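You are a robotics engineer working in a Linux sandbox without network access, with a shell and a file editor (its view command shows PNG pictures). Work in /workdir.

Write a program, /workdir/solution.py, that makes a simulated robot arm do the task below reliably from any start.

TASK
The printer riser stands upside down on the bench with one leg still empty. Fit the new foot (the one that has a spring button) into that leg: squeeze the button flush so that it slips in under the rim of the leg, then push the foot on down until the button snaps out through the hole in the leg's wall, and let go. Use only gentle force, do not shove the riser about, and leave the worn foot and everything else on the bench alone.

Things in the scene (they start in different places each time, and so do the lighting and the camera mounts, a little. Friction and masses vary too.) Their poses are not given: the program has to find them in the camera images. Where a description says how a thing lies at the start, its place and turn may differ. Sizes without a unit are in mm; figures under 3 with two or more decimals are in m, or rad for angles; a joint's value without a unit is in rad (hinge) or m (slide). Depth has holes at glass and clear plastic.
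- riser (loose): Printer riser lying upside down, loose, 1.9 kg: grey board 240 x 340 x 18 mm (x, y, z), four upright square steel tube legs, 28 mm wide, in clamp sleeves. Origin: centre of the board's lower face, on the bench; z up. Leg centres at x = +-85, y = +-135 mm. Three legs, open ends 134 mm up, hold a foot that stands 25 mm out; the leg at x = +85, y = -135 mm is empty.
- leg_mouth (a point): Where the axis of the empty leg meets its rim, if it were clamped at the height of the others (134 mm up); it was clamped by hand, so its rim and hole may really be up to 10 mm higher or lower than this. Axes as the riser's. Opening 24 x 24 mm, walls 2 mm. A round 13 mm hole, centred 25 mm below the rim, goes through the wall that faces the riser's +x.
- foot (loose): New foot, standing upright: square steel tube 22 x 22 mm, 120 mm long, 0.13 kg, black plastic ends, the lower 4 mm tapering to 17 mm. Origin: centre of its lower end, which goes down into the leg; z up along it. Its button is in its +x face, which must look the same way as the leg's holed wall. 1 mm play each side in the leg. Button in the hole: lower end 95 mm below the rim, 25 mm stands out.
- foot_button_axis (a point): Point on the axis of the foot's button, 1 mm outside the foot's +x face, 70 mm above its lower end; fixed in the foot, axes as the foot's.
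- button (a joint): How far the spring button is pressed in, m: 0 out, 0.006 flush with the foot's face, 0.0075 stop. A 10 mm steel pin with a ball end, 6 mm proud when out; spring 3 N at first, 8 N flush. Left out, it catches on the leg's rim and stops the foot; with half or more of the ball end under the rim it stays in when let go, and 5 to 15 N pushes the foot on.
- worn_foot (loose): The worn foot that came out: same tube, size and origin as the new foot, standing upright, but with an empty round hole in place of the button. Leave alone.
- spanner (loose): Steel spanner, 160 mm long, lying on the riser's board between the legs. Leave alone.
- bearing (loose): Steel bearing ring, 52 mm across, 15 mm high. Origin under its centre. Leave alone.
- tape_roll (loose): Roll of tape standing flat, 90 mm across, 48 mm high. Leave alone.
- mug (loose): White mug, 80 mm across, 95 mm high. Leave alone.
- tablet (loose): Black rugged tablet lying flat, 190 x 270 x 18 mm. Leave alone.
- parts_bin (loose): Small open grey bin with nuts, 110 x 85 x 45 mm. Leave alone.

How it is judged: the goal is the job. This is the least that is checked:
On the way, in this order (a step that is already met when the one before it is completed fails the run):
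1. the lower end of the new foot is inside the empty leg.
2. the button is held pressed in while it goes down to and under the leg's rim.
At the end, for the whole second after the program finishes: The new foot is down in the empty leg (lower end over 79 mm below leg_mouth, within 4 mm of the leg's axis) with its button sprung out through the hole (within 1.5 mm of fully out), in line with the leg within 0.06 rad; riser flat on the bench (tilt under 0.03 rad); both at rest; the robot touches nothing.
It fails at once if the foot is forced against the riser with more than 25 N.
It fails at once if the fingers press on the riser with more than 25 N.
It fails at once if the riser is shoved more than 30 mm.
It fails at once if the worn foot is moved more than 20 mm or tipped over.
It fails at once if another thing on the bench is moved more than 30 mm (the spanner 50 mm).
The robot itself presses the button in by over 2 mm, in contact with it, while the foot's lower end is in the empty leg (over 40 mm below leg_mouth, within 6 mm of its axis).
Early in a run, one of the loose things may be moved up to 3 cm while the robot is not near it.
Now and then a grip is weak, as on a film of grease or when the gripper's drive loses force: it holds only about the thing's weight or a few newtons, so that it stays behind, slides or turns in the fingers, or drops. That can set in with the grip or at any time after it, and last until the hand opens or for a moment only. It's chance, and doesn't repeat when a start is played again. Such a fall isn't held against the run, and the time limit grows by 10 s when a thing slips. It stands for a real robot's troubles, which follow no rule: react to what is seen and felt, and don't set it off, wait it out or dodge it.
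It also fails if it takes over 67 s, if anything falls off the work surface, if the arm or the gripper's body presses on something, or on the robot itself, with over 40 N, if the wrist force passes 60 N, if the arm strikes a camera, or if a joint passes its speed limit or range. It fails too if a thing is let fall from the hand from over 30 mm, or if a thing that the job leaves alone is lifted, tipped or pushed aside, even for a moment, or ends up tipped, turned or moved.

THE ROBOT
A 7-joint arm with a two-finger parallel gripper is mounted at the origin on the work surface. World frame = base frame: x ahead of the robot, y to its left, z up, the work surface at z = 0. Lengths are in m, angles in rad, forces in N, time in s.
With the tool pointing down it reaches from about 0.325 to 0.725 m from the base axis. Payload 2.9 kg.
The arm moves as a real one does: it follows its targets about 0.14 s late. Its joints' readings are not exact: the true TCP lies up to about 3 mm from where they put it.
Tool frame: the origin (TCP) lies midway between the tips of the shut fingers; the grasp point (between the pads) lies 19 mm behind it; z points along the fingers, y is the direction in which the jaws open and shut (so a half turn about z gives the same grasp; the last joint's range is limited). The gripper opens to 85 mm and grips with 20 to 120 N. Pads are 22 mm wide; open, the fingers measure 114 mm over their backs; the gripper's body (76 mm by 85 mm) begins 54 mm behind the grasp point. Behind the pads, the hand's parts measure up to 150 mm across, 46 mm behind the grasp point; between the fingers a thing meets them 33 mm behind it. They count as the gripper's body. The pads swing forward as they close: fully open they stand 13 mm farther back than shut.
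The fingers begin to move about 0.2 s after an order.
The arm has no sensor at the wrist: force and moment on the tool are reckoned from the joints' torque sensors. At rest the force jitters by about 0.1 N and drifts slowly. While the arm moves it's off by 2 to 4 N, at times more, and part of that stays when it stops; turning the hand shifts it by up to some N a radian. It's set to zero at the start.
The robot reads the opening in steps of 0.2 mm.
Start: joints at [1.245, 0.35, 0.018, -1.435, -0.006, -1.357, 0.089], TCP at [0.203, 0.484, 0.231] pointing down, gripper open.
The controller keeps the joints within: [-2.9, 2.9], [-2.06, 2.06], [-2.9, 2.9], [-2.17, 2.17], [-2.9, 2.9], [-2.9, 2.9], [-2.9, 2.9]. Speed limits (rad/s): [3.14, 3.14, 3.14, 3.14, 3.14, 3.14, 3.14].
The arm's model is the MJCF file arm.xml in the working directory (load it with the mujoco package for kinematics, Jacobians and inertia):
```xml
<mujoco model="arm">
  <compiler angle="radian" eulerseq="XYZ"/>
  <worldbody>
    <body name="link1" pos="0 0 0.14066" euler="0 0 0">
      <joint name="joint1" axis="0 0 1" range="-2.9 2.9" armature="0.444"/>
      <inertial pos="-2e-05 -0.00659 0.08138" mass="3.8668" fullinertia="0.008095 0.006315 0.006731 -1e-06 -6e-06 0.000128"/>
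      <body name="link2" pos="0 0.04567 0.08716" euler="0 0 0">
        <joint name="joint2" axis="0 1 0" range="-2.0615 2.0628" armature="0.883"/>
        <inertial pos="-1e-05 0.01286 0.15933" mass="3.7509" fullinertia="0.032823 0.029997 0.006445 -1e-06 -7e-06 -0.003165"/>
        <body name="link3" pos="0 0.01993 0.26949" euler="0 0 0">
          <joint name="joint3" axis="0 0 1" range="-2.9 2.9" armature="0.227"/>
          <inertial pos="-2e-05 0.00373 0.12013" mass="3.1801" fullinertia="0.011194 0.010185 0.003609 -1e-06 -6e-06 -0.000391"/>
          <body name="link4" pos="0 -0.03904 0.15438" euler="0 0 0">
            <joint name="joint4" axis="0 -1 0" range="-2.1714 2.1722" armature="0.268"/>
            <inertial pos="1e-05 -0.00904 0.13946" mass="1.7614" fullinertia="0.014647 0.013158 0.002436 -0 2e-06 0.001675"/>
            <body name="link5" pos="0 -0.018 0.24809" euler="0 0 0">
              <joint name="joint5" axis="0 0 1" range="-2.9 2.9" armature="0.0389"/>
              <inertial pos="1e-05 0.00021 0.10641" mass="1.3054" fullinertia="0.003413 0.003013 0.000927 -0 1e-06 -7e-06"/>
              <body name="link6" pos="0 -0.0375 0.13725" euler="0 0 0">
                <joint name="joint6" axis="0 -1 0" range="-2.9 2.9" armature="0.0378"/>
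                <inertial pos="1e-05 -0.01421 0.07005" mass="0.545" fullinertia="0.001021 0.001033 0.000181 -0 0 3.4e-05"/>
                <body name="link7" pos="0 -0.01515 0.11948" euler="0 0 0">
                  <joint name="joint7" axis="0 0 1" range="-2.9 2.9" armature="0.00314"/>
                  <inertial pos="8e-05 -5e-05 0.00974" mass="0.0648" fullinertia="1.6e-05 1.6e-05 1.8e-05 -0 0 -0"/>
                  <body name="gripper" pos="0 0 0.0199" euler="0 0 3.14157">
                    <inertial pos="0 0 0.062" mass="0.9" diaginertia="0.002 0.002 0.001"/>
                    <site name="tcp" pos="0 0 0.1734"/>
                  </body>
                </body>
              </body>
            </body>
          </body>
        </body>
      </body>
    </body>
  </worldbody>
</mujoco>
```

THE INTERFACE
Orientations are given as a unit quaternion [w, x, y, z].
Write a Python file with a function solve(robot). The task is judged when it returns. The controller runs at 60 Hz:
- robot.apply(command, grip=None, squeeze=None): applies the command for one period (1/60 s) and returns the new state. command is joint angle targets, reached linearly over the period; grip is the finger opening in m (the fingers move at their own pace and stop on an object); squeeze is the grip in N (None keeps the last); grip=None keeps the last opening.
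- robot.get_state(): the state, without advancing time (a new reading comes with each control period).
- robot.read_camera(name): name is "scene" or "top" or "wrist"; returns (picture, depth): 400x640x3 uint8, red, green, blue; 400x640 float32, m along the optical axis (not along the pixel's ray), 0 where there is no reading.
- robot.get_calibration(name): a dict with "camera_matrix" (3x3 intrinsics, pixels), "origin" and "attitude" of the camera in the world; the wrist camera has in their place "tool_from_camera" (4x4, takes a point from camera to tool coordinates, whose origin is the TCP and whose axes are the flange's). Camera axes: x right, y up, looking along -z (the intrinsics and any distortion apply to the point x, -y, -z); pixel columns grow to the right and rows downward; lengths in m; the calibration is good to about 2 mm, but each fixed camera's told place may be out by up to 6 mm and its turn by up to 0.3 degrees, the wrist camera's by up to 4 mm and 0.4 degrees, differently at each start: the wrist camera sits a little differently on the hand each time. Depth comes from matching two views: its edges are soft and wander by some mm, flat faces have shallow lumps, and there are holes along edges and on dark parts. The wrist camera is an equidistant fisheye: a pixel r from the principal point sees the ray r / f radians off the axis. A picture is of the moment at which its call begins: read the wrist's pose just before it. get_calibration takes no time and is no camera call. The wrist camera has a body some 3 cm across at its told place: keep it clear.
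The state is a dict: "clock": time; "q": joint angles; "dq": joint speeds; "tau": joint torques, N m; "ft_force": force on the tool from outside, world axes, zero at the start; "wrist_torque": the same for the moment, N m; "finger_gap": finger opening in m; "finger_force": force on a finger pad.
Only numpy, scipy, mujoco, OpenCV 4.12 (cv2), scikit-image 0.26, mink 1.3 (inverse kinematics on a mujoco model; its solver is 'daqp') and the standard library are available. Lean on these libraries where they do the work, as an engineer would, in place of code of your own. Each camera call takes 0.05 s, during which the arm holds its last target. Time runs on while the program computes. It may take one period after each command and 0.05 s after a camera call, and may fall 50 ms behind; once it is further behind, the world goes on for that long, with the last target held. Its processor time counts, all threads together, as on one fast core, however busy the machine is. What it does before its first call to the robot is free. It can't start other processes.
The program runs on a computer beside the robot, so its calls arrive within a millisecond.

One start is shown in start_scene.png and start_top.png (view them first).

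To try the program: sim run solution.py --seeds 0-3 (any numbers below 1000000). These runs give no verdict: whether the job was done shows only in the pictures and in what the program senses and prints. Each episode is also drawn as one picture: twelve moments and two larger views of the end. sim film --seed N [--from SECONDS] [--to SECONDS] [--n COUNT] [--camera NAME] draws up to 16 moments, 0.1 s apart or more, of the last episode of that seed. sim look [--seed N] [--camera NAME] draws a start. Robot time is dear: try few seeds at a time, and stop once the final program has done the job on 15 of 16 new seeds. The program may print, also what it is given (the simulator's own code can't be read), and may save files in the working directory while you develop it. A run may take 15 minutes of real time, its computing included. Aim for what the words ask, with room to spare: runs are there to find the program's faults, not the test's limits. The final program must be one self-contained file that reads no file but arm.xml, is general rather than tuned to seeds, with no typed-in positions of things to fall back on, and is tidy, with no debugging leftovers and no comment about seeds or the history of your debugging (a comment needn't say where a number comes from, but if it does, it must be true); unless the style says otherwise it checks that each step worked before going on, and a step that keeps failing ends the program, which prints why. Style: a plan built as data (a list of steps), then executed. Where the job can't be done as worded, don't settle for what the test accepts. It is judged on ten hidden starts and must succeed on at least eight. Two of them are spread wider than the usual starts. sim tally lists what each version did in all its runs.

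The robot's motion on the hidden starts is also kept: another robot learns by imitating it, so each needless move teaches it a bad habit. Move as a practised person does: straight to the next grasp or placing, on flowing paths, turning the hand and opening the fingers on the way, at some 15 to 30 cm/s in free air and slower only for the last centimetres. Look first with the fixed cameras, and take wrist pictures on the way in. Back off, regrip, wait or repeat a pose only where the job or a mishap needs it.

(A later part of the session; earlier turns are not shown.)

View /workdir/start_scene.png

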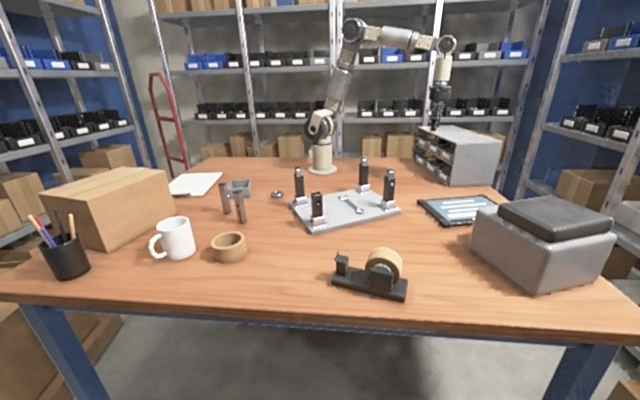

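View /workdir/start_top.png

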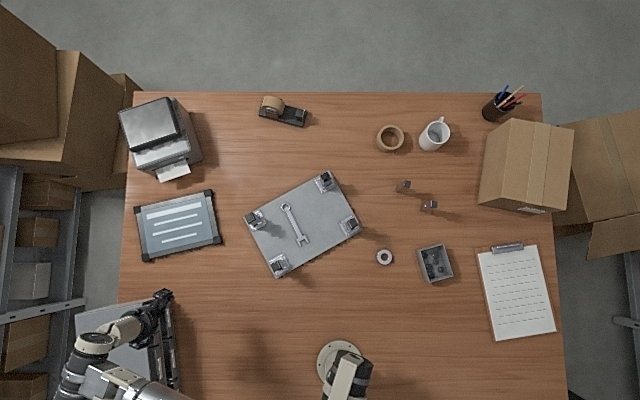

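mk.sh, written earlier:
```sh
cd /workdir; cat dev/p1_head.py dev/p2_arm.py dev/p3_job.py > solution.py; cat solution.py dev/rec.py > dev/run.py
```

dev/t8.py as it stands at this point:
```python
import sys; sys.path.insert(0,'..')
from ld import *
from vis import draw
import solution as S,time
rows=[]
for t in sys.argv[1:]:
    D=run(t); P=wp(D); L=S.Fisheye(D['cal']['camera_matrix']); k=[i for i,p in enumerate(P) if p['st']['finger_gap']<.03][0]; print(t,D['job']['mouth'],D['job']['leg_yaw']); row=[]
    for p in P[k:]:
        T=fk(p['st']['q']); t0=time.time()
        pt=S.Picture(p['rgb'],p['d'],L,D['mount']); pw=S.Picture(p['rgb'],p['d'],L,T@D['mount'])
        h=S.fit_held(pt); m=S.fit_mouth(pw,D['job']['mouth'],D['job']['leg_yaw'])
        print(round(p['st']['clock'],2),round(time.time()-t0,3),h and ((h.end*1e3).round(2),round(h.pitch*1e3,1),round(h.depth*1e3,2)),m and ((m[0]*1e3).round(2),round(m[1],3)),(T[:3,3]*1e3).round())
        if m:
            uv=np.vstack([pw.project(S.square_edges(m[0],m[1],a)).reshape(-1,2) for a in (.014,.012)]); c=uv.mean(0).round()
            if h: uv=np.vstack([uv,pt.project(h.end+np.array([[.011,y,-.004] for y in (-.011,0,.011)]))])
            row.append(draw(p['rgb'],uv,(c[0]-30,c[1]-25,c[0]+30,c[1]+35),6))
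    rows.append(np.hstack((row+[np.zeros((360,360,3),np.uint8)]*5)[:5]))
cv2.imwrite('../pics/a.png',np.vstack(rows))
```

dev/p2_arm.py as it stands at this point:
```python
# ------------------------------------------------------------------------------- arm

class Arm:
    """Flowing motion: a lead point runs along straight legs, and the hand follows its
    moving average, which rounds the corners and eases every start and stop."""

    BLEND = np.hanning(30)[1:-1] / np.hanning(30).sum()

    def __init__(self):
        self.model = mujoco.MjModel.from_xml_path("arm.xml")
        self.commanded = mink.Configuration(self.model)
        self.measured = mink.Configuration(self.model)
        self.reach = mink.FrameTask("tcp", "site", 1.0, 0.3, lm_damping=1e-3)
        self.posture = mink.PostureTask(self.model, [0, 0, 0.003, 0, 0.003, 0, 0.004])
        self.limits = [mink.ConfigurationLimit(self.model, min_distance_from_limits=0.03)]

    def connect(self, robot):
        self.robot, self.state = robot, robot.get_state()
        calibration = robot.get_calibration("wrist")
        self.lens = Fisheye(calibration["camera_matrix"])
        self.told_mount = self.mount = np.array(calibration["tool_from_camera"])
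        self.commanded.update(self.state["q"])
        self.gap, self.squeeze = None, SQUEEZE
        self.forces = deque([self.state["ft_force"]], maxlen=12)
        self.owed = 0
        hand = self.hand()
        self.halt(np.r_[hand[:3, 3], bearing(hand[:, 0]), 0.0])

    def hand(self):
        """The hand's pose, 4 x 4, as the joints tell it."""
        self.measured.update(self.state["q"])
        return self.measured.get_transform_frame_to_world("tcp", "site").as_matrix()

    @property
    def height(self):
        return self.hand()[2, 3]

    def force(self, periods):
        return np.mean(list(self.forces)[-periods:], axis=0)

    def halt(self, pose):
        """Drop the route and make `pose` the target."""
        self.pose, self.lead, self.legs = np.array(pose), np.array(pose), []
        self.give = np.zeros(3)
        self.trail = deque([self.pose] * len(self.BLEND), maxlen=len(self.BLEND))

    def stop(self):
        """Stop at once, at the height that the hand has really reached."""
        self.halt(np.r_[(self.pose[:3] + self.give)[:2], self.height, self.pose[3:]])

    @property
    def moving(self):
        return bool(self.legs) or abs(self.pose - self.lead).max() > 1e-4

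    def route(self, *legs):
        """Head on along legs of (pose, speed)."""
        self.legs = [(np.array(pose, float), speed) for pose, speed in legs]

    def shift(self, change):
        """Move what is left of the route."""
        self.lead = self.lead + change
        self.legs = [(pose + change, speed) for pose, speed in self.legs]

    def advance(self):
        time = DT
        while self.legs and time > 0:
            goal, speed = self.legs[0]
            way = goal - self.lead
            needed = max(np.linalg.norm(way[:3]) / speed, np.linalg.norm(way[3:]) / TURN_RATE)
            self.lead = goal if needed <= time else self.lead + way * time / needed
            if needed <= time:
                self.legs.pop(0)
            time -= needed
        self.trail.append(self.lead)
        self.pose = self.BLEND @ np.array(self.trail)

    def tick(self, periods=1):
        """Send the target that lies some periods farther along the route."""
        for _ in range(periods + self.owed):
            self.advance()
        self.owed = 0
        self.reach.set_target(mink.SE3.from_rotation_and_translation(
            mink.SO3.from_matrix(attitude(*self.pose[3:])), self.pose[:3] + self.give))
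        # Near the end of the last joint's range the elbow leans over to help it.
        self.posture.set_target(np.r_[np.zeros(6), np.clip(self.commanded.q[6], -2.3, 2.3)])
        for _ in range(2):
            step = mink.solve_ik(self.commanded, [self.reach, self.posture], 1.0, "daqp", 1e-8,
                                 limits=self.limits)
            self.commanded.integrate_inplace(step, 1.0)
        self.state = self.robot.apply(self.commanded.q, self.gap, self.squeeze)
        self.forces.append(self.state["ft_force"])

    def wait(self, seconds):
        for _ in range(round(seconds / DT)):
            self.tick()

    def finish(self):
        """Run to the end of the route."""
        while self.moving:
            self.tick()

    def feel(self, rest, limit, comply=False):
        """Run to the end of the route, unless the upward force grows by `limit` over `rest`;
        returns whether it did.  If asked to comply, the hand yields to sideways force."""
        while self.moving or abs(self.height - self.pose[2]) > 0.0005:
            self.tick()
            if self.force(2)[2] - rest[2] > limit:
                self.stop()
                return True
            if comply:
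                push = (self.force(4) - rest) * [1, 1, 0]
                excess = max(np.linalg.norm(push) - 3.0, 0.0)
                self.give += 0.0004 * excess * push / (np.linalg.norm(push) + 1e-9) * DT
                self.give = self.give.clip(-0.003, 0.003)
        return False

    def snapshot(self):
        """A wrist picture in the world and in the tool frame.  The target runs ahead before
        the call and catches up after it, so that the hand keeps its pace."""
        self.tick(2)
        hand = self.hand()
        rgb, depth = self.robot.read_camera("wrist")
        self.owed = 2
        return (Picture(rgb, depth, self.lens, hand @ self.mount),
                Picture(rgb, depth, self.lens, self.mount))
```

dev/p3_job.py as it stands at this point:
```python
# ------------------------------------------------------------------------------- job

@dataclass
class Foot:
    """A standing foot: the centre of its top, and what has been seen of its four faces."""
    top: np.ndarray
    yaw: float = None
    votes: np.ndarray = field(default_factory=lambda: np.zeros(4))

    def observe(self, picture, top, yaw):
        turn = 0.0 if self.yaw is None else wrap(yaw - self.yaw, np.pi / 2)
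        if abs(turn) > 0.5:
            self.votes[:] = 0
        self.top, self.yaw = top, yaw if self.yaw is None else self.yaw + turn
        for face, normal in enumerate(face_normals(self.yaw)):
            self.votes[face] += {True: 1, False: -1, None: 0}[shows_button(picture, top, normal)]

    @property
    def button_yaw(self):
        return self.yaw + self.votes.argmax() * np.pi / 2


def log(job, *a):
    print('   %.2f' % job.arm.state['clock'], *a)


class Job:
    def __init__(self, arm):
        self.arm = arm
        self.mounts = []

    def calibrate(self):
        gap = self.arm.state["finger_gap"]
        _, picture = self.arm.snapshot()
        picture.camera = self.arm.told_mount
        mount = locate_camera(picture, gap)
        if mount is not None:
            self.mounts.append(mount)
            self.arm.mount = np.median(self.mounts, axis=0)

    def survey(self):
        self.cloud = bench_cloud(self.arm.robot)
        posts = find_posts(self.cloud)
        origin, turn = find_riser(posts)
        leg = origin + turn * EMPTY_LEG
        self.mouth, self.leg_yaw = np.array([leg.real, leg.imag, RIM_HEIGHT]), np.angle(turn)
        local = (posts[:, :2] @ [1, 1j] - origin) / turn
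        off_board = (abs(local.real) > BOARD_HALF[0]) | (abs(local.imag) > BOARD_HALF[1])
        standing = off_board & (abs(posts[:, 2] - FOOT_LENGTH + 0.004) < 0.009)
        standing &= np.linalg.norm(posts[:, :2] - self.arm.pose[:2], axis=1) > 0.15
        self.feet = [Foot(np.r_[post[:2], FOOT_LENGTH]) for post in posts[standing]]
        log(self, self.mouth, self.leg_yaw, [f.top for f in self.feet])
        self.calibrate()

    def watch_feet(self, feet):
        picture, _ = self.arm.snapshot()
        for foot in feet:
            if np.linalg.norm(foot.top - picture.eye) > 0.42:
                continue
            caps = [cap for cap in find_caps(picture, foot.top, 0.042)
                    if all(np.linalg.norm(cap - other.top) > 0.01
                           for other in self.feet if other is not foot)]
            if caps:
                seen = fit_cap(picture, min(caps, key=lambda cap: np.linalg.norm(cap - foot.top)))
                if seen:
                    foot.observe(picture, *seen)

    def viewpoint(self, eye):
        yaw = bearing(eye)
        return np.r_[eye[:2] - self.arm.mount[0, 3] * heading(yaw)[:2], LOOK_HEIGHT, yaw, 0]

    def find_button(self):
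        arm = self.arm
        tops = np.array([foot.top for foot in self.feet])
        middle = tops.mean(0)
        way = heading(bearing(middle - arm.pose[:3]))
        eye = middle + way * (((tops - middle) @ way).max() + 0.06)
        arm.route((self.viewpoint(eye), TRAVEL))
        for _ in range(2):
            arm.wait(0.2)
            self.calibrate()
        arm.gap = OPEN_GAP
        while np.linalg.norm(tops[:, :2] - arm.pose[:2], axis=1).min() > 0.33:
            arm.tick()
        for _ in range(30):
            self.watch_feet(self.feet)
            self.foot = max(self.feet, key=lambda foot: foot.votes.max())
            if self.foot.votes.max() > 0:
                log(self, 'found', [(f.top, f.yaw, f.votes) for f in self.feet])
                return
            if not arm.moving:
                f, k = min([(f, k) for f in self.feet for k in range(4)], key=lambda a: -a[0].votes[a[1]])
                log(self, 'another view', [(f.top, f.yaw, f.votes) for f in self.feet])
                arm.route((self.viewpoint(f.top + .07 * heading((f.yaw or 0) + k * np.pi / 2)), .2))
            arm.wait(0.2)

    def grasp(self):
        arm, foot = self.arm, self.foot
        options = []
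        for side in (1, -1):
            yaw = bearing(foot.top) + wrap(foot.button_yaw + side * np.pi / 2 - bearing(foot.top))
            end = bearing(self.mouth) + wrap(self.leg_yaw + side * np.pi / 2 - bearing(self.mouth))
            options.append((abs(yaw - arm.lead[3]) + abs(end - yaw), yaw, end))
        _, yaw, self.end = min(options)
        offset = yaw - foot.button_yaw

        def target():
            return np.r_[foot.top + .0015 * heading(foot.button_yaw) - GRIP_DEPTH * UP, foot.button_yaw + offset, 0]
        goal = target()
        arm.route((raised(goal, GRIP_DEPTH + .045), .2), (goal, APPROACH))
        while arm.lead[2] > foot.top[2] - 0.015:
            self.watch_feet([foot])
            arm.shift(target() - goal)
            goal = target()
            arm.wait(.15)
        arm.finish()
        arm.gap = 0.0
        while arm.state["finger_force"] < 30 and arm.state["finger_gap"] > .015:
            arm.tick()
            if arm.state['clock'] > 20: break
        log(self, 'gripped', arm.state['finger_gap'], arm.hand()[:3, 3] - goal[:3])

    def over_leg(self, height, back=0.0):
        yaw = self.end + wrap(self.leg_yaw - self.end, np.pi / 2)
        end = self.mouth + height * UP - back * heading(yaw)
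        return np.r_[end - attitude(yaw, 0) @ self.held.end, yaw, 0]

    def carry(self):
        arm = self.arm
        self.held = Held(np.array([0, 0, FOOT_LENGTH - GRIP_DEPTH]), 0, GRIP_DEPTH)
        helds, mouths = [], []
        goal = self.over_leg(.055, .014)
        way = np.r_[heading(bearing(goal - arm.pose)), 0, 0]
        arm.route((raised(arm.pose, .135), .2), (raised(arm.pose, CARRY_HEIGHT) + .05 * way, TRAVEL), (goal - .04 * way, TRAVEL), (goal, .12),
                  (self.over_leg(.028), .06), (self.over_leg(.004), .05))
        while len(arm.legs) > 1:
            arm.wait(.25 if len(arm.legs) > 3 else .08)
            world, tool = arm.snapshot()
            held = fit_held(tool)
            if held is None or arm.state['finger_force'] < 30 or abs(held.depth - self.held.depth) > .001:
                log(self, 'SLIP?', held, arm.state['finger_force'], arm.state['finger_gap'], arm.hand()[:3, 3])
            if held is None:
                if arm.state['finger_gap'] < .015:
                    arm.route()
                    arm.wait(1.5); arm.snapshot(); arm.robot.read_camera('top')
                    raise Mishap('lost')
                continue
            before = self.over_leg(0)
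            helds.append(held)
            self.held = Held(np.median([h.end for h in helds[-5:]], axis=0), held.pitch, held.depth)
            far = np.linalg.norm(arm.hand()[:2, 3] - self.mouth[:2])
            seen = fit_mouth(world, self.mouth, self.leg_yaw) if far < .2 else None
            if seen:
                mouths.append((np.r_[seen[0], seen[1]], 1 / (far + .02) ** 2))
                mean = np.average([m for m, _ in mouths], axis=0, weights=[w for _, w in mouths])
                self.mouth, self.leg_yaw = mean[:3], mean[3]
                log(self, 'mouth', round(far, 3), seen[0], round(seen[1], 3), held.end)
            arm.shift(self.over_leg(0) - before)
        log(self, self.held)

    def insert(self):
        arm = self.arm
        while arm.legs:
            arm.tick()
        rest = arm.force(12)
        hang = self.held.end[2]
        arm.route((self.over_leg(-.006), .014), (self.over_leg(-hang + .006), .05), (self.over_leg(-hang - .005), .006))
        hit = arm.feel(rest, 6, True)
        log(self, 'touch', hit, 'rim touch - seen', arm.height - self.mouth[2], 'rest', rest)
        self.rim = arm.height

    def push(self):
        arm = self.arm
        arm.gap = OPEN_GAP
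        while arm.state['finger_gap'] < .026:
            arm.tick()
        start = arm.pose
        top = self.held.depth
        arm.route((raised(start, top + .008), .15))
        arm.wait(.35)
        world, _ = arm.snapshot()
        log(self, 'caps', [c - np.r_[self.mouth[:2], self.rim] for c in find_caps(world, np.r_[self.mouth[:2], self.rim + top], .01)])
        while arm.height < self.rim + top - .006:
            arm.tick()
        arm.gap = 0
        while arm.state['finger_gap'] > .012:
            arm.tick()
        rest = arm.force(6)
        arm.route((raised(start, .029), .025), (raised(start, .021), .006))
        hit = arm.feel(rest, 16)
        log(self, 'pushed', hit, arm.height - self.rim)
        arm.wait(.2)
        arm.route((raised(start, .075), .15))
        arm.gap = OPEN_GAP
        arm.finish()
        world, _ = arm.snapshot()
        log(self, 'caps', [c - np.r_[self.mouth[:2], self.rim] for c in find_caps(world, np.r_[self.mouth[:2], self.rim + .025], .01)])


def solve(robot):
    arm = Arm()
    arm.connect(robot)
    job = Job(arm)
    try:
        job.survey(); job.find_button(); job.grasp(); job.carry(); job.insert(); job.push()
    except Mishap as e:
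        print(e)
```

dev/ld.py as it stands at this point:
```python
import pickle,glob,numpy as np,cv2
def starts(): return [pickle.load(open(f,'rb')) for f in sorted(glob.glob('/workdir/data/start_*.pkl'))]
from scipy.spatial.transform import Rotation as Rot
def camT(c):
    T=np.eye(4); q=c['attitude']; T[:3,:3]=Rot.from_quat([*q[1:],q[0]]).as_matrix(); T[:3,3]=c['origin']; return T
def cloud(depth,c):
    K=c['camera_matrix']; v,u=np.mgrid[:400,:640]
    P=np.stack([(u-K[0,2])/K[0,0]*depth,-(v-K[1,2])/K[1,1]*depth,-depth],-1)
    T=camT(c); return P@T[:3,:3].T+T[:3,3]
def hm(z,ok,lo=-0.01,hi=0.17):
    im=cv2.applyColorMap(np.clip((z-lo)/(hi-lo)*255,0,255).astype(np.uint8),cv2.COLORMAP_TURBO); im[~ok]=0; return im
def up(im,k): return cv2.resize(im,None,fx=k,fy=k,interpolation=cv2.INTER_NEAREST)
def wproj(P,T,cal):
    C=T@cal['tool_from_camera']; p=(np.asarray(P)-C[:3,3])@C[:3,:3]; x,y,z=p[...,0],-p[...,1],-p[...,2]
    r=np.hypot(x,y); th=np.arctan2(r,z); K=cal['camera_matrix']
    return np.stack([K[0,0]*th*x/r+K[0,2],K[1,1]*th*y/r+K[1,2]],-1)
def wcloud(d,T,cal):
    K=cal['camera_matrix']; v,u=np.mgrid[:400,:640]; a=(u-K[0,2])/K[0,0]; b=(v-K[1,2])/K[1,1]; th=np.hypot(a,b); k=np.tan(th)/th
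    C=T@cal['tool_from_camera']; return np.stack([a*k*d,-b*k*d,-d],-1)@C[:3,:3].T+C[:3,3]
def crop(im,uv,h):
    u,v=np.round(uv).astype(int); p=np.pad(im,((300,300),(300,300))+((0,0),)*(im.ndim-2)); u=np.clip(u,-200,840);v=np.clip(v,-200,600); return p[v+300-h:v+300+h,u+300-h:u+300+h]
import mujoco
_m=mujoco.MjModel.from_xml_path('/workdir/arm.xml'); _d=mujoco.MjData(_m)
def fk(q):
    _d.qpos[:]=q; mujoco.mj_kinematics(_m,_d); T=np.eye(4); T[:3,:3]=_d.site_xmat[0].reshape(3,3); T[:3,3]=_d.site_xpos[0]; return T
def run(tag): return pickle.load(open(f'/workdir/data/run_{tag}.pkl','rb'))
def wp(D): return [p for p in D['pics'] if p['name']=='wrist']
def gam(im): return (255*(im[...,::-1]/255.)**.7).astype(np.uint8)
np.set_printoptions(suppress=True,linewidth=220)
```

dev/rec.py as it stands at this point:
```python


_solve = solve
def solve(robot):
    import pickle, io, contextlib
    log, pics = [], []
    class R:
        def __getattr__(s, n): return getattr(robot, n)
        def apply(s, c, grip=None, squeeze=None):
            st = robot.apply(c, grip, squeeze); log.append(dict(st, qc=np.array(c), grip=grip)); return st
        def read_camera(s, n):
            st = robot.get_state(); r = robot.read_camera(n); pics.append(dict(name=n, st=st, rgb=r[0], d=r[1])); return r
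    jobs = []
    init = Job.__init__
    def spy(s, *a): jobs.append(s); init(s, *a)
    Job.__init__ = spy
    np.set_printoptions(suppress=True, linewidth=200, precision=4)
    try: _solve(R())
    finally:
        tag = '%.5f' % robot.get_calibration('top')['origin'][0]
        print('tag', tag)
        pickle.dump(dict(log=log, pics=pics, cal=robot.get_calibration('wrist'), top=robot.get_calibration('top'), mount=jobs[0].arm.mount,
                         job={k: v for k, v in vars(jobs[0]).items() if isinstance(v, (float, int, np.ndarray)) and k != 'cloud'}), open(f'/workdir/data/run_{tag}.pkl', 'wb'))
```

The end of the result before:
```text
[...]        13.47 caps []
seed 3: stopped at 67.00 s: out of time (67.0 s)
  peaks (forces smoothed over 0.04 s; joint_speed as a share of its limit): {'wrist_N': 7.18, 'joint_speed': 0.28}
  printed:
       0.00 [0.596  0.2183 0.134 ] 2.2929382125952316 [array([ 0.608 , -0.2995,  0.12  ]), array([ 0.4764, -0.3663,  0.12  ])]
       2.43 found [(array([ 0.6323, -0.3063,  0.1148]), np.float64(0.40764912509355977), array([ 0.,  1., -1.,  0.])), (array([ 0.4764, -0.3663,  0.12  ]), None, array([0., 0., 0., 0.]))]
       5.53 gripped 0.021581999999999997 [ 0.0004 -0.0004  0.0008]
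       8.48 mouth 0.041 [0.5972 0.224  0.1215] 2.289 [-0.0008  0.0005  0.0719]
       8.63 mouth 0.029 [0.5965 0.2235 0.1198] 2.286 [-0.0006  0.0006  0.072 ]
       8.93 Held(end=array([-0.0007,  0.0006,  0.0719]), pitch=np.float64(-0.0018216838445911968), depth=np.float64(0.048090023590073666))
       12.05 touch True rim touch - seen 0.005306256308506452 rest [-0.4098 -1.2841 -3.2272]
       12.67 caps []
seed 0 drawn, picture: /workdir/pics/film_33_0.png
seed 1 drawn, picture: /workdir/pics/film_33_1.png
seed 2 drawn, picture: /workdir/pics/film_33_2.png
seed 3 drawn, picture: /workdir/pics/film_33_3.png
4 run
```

```bash
cd /workdir/dev; cat > plot.py <<'E'
import sys
from ld import *
def panel(t,ys,lo,hi,title,W=950,H=200):
    im=np.full((H,W,3),255,np.uint8); X=lambda v:((v-t[0])/(t[-1]-t[0])*(W-50)+45); Y=lambda v:(H-10-(np.clip(v,lo,hi)-lo)/(hi-lo)*(H-20))
    for s in np.arange(np.ceil(t[0]),t[-1]): cv2.line(im,(int(X(s)),0),(int(X(s)),H),(230,230,230)); cv2.putText(im,'%d'%s,(int(X(s)),H-1),0,.35,(0,0,0))
    for v in np.linspace(lo,hi,7): cv2.line(im,(45,int(Y(v))),(W,int(Y(v))),(220,220,220)); cv2.putText(im,'%.1f'%v,(0,int(Y(v))+4),0,.38,(0,0,0))
    for y,c in zip(ys,[(0,0,220),(0,160,0),(220,0,0),(0,0,0)]): cv2.polylines(im,[np.c_[X(t),Y(y)].astype(np.int32)],False,c,1,cv2.LINE_AA)
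    cv2.putText(im,title,(50,12),0,.45,(0,0,0)); return im
cols=[]
for a in sys.argv[1:]:
    tag,t0,t1=a.split(':'); D=run(tag); L=[l for l in D['log'] if float(t0)<=l['clock']<=float(t1)]; t=np.array([l['clock'] for l in L])
    P=np.array([fk(l['q'])[:3,3] for l in L])*1e3; C=np.array([fk(l['qc'])[:3,3] for l in L])*1e3; F=np.array([l['ft_force'] for l in L]); F-=F[:10].mean(0)
    ref=np.median(C,0); rim=D['job'].get('rim',0)*1e3
    cols.append(np.vstack([panel(t,[P[:,2]-rim,[l['finger_gap']*1e3 for l in L],[l['finger_force'] for l in L]],-10,110,tag+' z-rim, gap, pad force'),
      panel(t,[P[:,0]-ref[0],P[:,1]-ref[1],C[:,0]-ref[0],C[:,1]-ref[1]],-3,3,'x y  cmd x(blue) cmd y(black)'),panel(t,F.T,-12,24,'force',H=260)]))
if len(cols)%2: cols.append(cols[0]*0)
cv2.imwrite('../pics/a.png',np.vstack([np.hstack(cols[i:i+2]) for i in range(0,len(cols),2)]))
E
python plot.py 0.36379:8.5:17.5 0.34628:8:17 0.35771:9.5:18 0.37074:8.9:17.5
```

View /workdir/pics/a.png

View /workdir/pics/film_33_0.png

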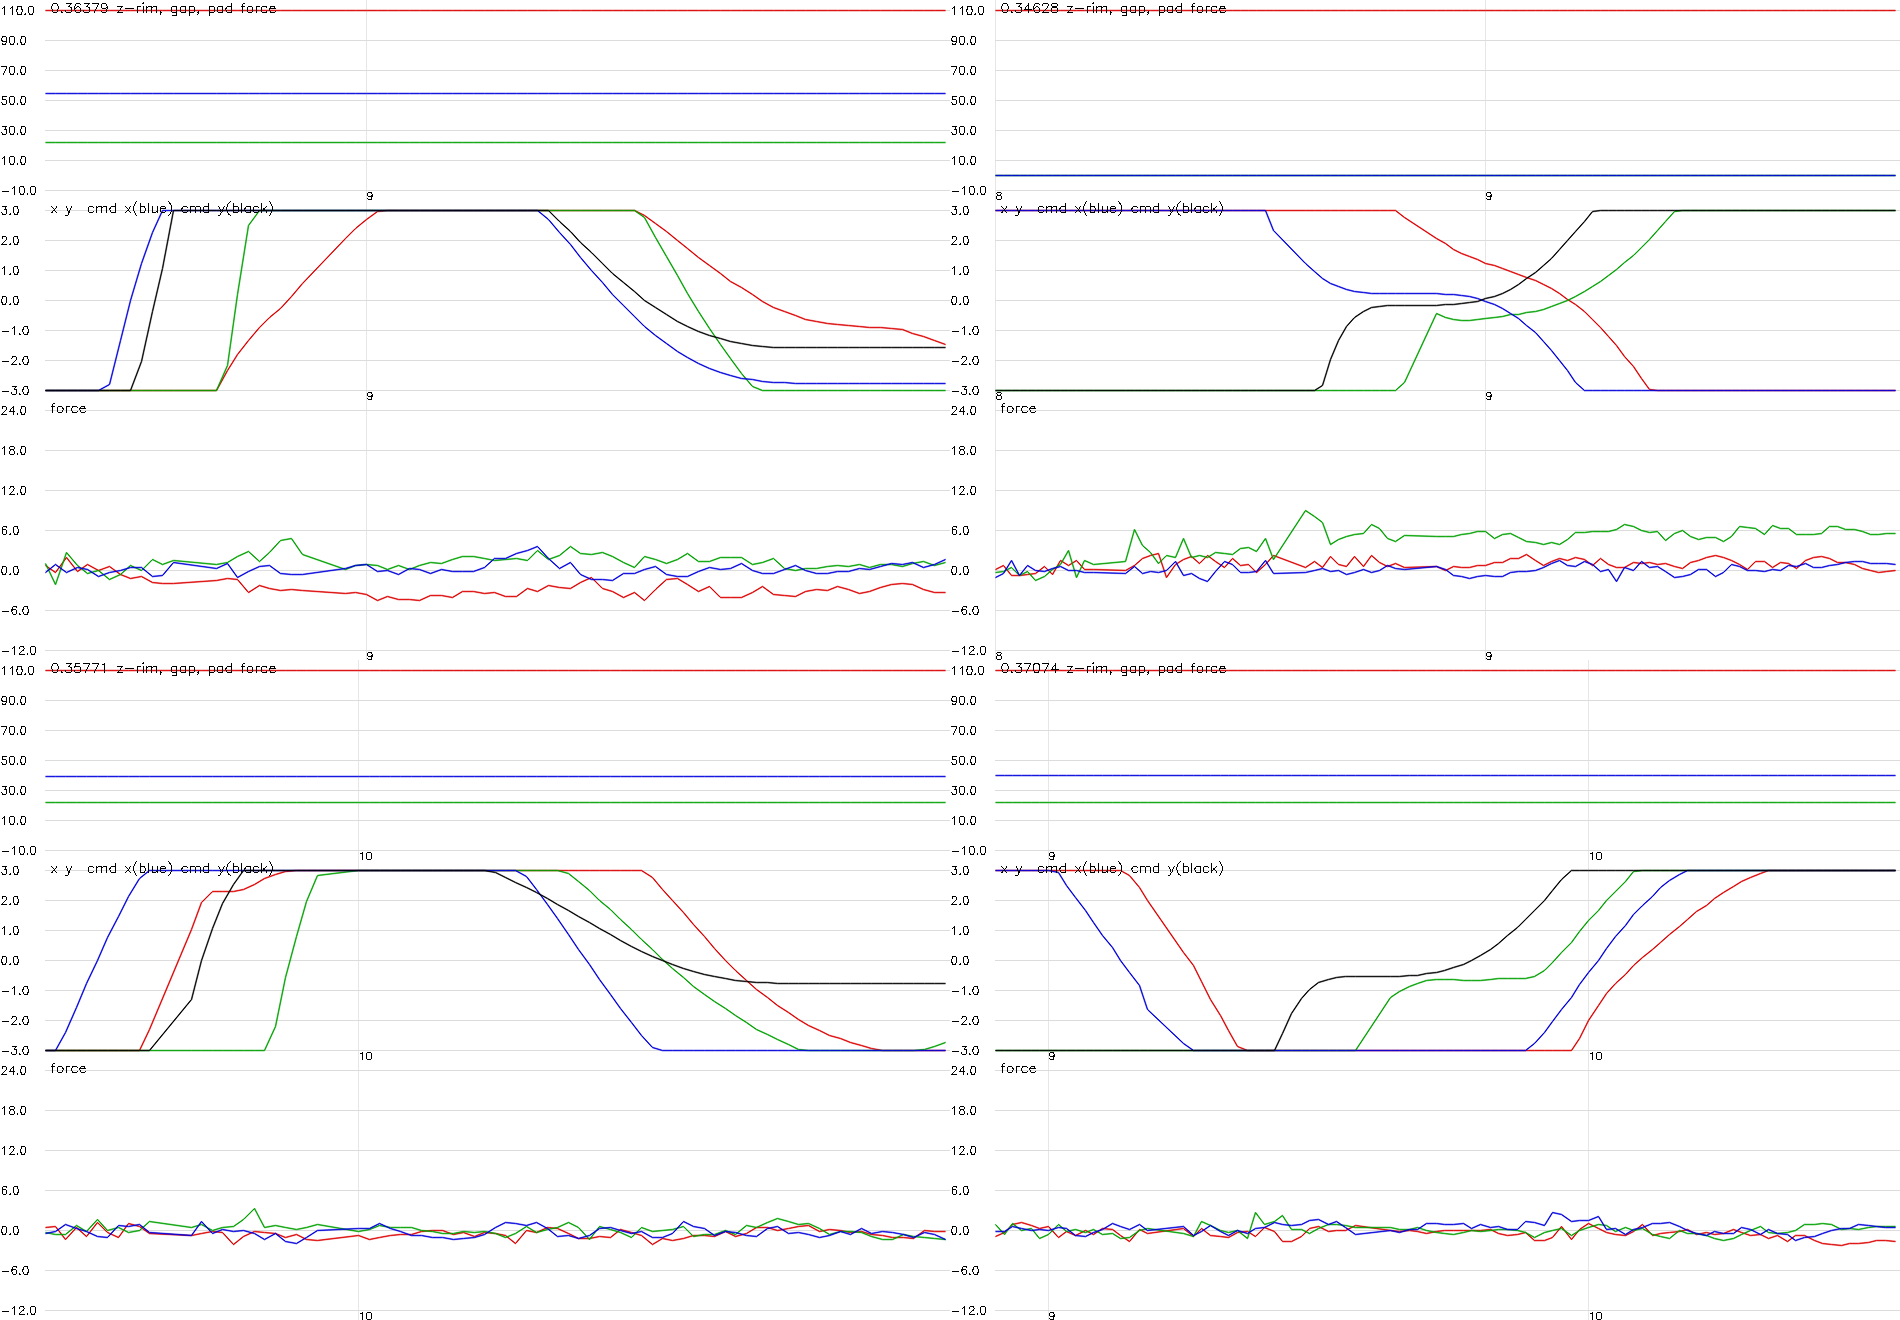

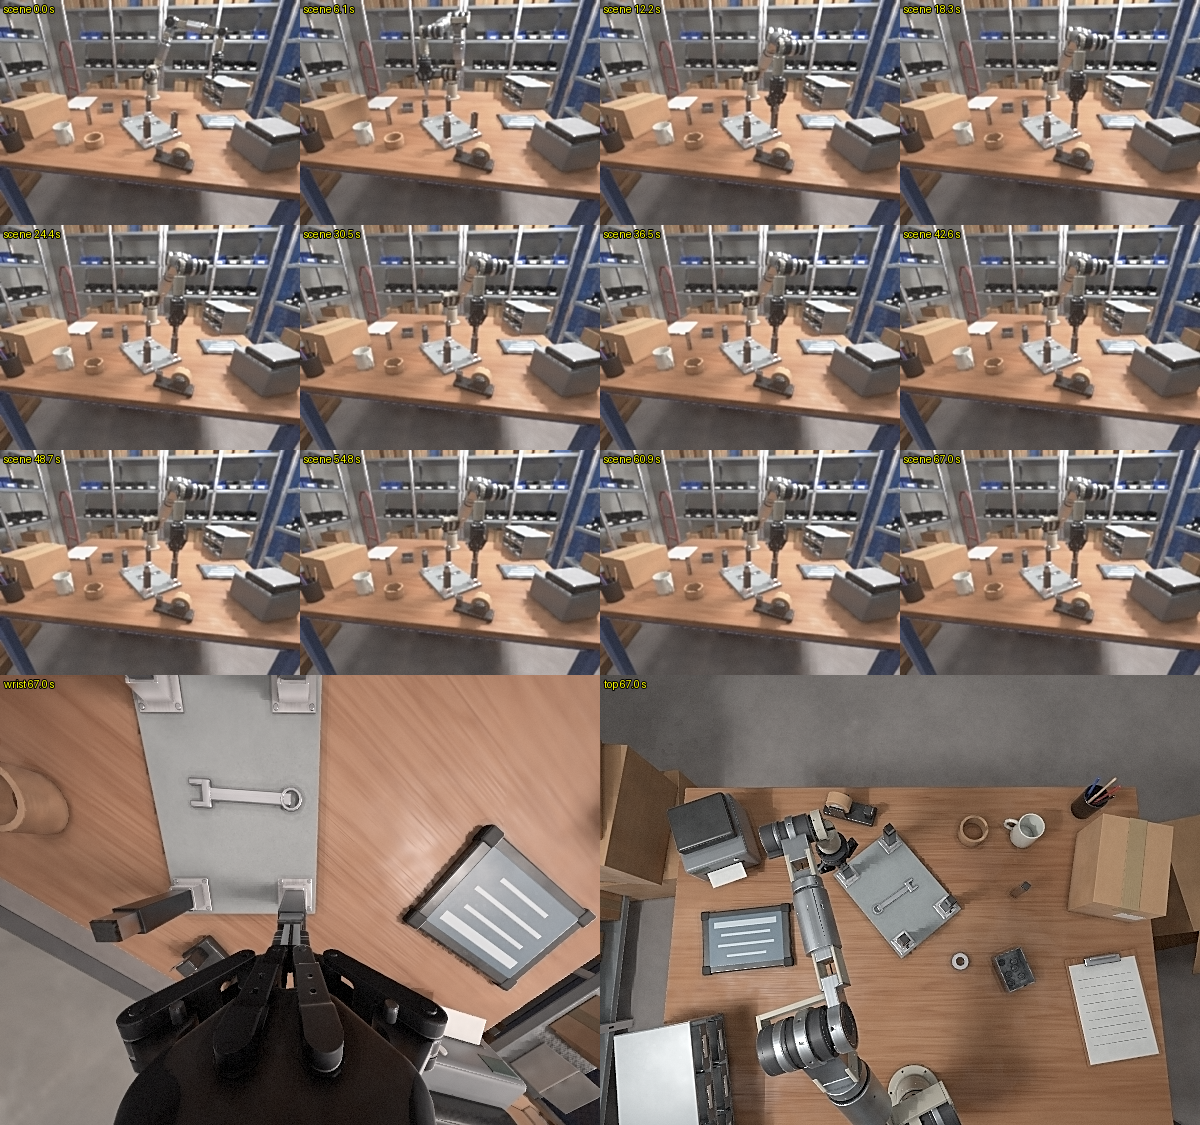

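```bash
cd /workdir/dev; python - <<'E'
s=open('p2_arm.py').read()
s=s.replace('''        while self.moving or abs(self.height - self.pose[2]) > 0.0005:
            self.tick()
''','''        lag = 12
        while lag:
            self.tick()
            lag -= not self.moving
''')
open('p2_arm.py','w').write(s)
s=open('p3_job.py').read()
s=s.replace("goal = self.over_leg(.055, .014)","goal = self.over_leg(.055, .02)")
s=s.replace('''(goal - .04 * way, TRAVEL), (goal, .12),
                  (self.over_leg(.028), .06), (self.over_leg(.004), .05))
        while len(arm.legs) > 1:
            arm.wait(.25 if len(arm.legs) > 3 else .08)''','''(goal, TRAVEL))
        close = 0
        while close < 3 and arm.state['clock'] < 25:
            arm.wait(.25 if arm.legs and not close else .05)''')
s=s.replace('''            arm.shift(self.over_leg(0) - before)
''','''            arm.shift(self.over_leg(0) - before)
            if close:
                close += 1
            elif seen and far < .035:
                close = 1
                arm.route((self.over_leg(.028), .07), (self.over_leg(.006), .06))
''')
s=s.replace("(self.over_leg(-hang + .006), .05)","(self.over_leg(-hang + .008), .05)")
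open('p3_job.py','w').write(s)
s=open('ld.py').read()
s+='''
def run(tag):
    D=dict(log=[],pics=[],job={}); f=open(f'/workdir/data/run_{tag}.pkl','rb')
    try:
        while True:
            k,v=pickle.load(f)
            if k in('log','pics'): D[k].append(v)
            else: D[k]=v
    except (EOFError,pickle.UnpicklingError): return D
'''
open('ld.py','w').write(s)
E
cat > rec.py <<'E'


_solve = solve
def solve(robot):
    import pickle
    np.set_printoptions(suppress=True, linewidth=200, precision=4, legacy='1.25')
    jobs = []
    init = Job.__init__
    def spy(s, *a): jobs.append(s); init(s, *a)
    Job.__init__ = spy
    class R:
        f = None
        def put(s, k, v):
            if s.f is None:
                tag = '%.5f' % robot.get_calibration('top')['origin'][0]
                print('tag', tag)
                s.f = open(f'/workdir/data/run_{tag}.pkl', 'wb', buffering=0)
                s.put('cal', robot.get_calibration('wrist')); s.put('top', robot.get_calibration('top'))
            s.f.write(pickle.dumps((k, v)))
        def note(s):
            s.put('mount', jobs[0].arm.mount)
            s.put('job', {k: v for k, v in vars(jobs[0]).items() if isinstance(v, (float, int, np.ndarray)) and np.size(v) < 50})
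        def __getattr__(s, n): return getattr(robot, n)
        def apply(s, c, grip=None, squeeze=None):
            st = robot.apply(c, grip, squeeze); s.put('log', dict(st, qc=np.array(c), grip=grip)); return st
        def read_camera(s, n):
            st = robot.get_state(); r = robot.read_camera(n); s.put('pics', dict(name=n, st=st, rgb=r[0], d=r[1]))
            if jobs: s.note()
            return r
    r = R()
    try: _solve(r)
    finally: r.note()
E
sh mk.sh; cd ..; df -h . | tail -1; sim run dev/run.py --seeds 0-3 | grep -v drawn
```

```text
/dev/vda        252G  3.0G   79G   4% /
seed 0: ran (18.7 s)
  peaks (forces smoothed over 0.04 s; joint_speed as a share of its limit): {'wrist_N': 8.58, 'joint_speed': 0.71}
  printed:
    tag 0.36379
       0.00 [0.6427 0.2031 0.134 ] 2.2690428562545915 [array([ 0.5909, -0.3215,  0.12  ]), array([ 0.4403, -0.1014,  0.12  ])]
       2.78 found [(array([ 0.586 , -0.3211,  0.1166]), 0.8875215657679145, array([-2., -2.,  0.,  0.])), (array([ 0.4379, -0.1041,  0.1191]), 0.6000129203378954, array([-4., -4.,  0.,  1.]))]
       4.98 gripped 0.021581999999999997 [0.0002 0.0001 0.0005]
       7.15 mouth 0.156 [0.6419 0.2037 0.1379] 2.263 [-0.0022 -0.0005  0.0719]
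       8.02 mouth 0.013 [0.6417 0.2011 0.1366] 2.265 [-0.0024 -0.001   0.0721]
       8.25 Held(end=array([-0.0023, -0.001 ,  0.0721]), pitch=0.00011666022790816853, depth=0.04783798334944711)
       12.20 touch True rim touch - seen 0.0037327363124245727 rest [ -7.0977 -13.7705  -2.282 ]
       12.82 caps [array([-0.0015, -0.0015,  0.0476])]
       16.38 pushed False 0.022359746278549114
       17.35 caps [array([-0.001 , -0.0016,  0.0223])]
seed 1: stopped at 9.32 s: the program stopped with an error, or used up its computing time (9.32 s)
  peaks (forces smoothed over 0.04 s; joint_speed as a share of its limit): {'wrist_N': 5.85, 'joint_speed': 0.41}
  printed:
    Traceback (most recent call last):
      File "/workdir/dev/run.py", line 834, in solve
        try: _solve(r)
             ~~~~~~^^^
      File "/workdir/dev/run.py", line 801, in solve
        job.survey(); job.find_button(); job.grasp(); job.carry(); job.insert(); job.push()
                                                      ~~~~~~~~~^^
      File "/workdir/dev/run.py", line 729, in carry
        world, tool = arm.snapshot()
                      ~~~~~~~~~~~~^^
      File "/workdir/dev/run.py", line 586, in snapshot
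        rgb, depth = self.robot.read_camera("wrist")
                     ~~~~~~~~~~~~~~~~~~~~~~^^^^^^^^^
      File "/workdir/dev/run.py", line 831, in read_camera
        if jobs: s.note()
                 ~~~~~~^^
      File "/workdir/dev/run.py", line 824, in note
        s.put('mount', jobs[0].arm.mount)
        ~~~~~^^^^^^^^^^^^^^^^^^^^^^^^^^^^
      File "/workdir/dev/run.py", line 822, in put
        s.f.write(pickle.dumps((k, v)))
        ~~~~~~~~~^^^^^^^^^^^^^^^^^^^^^^
    OSError: [Errno 27] File too large
    
    During handling of the above exception, another exception occurred:
    
    Traceback (most recent call last):
      File "/workdir/dev/run.py", line 835, in solve
        finally: r.note()
                 ~~~~~~^^
      File "/workdir/dev/run.py", line 824, in note
        s.put('mount', jobs[0].arm.mount)
        ~~~~~^^^^^^^^^^^^^^^^^^^^^^^^^^^^
      File "/workdir/dev/run.py", line 822, in put
        s.f.write(pickle.dumps((k, v)))
        ~~~~~~~~~^^^^^^^^^^^^^^^^^^^^^^
    OSError: [Errno 27] File too large
    tag 0.34628
       0.00 [0.4795 0.0917 0.134 ] -2.2665170579252156 [array([ 0.5266, -0.2111,  0.12  ]), array([ 0.5325, -0.2742,  0.12  ])]
       2.77 found [(array([ 0.5296, -0.2175,  0.1187]), 1.1991268149804775, array([-2., -2.,  0.,  0.])), (array([ 0.5583, -0.2892,  0.1183]), 0.43902677684868224, array([-2.,  1.,  0.,  0.]))]
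       5.12 gripped 0.021581999999999997 [ 0.0004 -0.0005  0.0008]
       6.97 mouth 0.191 [0.4859 0.084  0.1285] -2.262 [-0.0012  0.0006  0.0725]
       7.40 mouth 0.071 [0.4854 0.0832 0.1242] -2.26 [-0.0012  0.0006  0.0725]
seed 2: ran (19.5 s)
  peaks (forces smoothed over 0.04 s; joint_speed as a share of its limit): {'wrist_N': 8.31, 'joint_speed': 0.5}
  printed:
    tag 0.35771
       0.00 [0.6058 0.349  0.134 ] 1.9528418149813496 [array([ 0.5253, -0.2916,  0.12  ]), array([ 0.4961, -0.2018,  0.12  ])]
       3.22 found [(array([ 0.5155, -0.2926,  0.1188]), 0.8551876790032092, array([-4., -4.,  0.,  0.])), (array([ 0.5061, -0.1955,  0.119 ]), 1.2225758774247695, array([-4., -3.,  1., -1.]))]
       5.48 gripped 0.021581999999999997 [0.0005 0.0002 0.0007]
       8.28 mouth 0.153 [0.6016 0.3509 0.1332] 1.962 [-0.0019 -0.0008  0.0724]
       8.60 mouth 0.077 [0.6023 0.3507 0.1321] 1.974 [-0.002  -0.0008  0.0724]
       8.83 mouth 0.024 [0.6033 0.3512 0.1322] 1.963 [-0.002  -0.0008  0.0724]
       9.07 mouth 0.015 [0.6017 0.3492 0.132 ] 1.966 [-0.0021 -0.0007  0.0725]
       9.07 Held(end=array([-0.002 , -0.0008,  0.0724]), pitch=-0.0022179207763971544, depth=0.047534914933072846)
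       12.98 touch True rim touch - seen 0.003655329273626745 rest [-2.4737  2.089  -1.3049]
       13.60 caps []
       17.18 pushed False 0.022535099951474902
       18.15 caps [array([-0.002 , -0.0017,  0.022 ])]
seed 3: ran (19.37 s)
  peaks (forces smoothed over 0.04 s; joint_speed as a share of its limit): {'wrist_N': 7.85, 'joint_speed': 0.28}
  printed:
    tag 0.37074
       0.00 [0.596  0.2183 0.134 ] 2.2929382125952316 [array([ 0.608 , -0.2995,  0.12  ]), array([ 0.4764, -0.3663,  0.12  ])]
       2.43 found [(array([ 0.6323, -0.3063,  0.1148]), 0.40764912509355977, array([ 0.,  1., -1.,  0.])), (array([ 0.4764, -0.3663,  0.12  ]), None, array([0., 0., 0., 0.]))]
       5.53 gripped 0.021581999999999997 [ 0.0004 -0.0004  0.0008]
       8.02 mouth 0.152 [0.5973 0.2253 0.1224] 2.289 [-0.0006  0.0004  0.0719]
       8.45 mouth 0.044 [0.5971 0.2237 0.121 ] 2.284 [-0.0008  0.0005  0.0719]
       8.80 mouth 0.02 [0.5975 0.2232 0.1211] 2.272 [-0.0011  0.0011  0.072 ]
       9.03 Held(end=array([-0.001 ,  0.0011,  0.0719]), pitch=0.0005065227221762727, depth=0.048119751847326225)
       12.85 touch True rim touch - seen 0.004621706349590818 rest [ 0.3563 -1.5451 -2.8993]
       13.47 caps [array([0.0037, 0.0001, 0.0475])]
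       17.05 pushed False 0.02259976298958108
       18.02 caps [array([ 0.0012, -0.001 ,  0.0217])]
4 run
```

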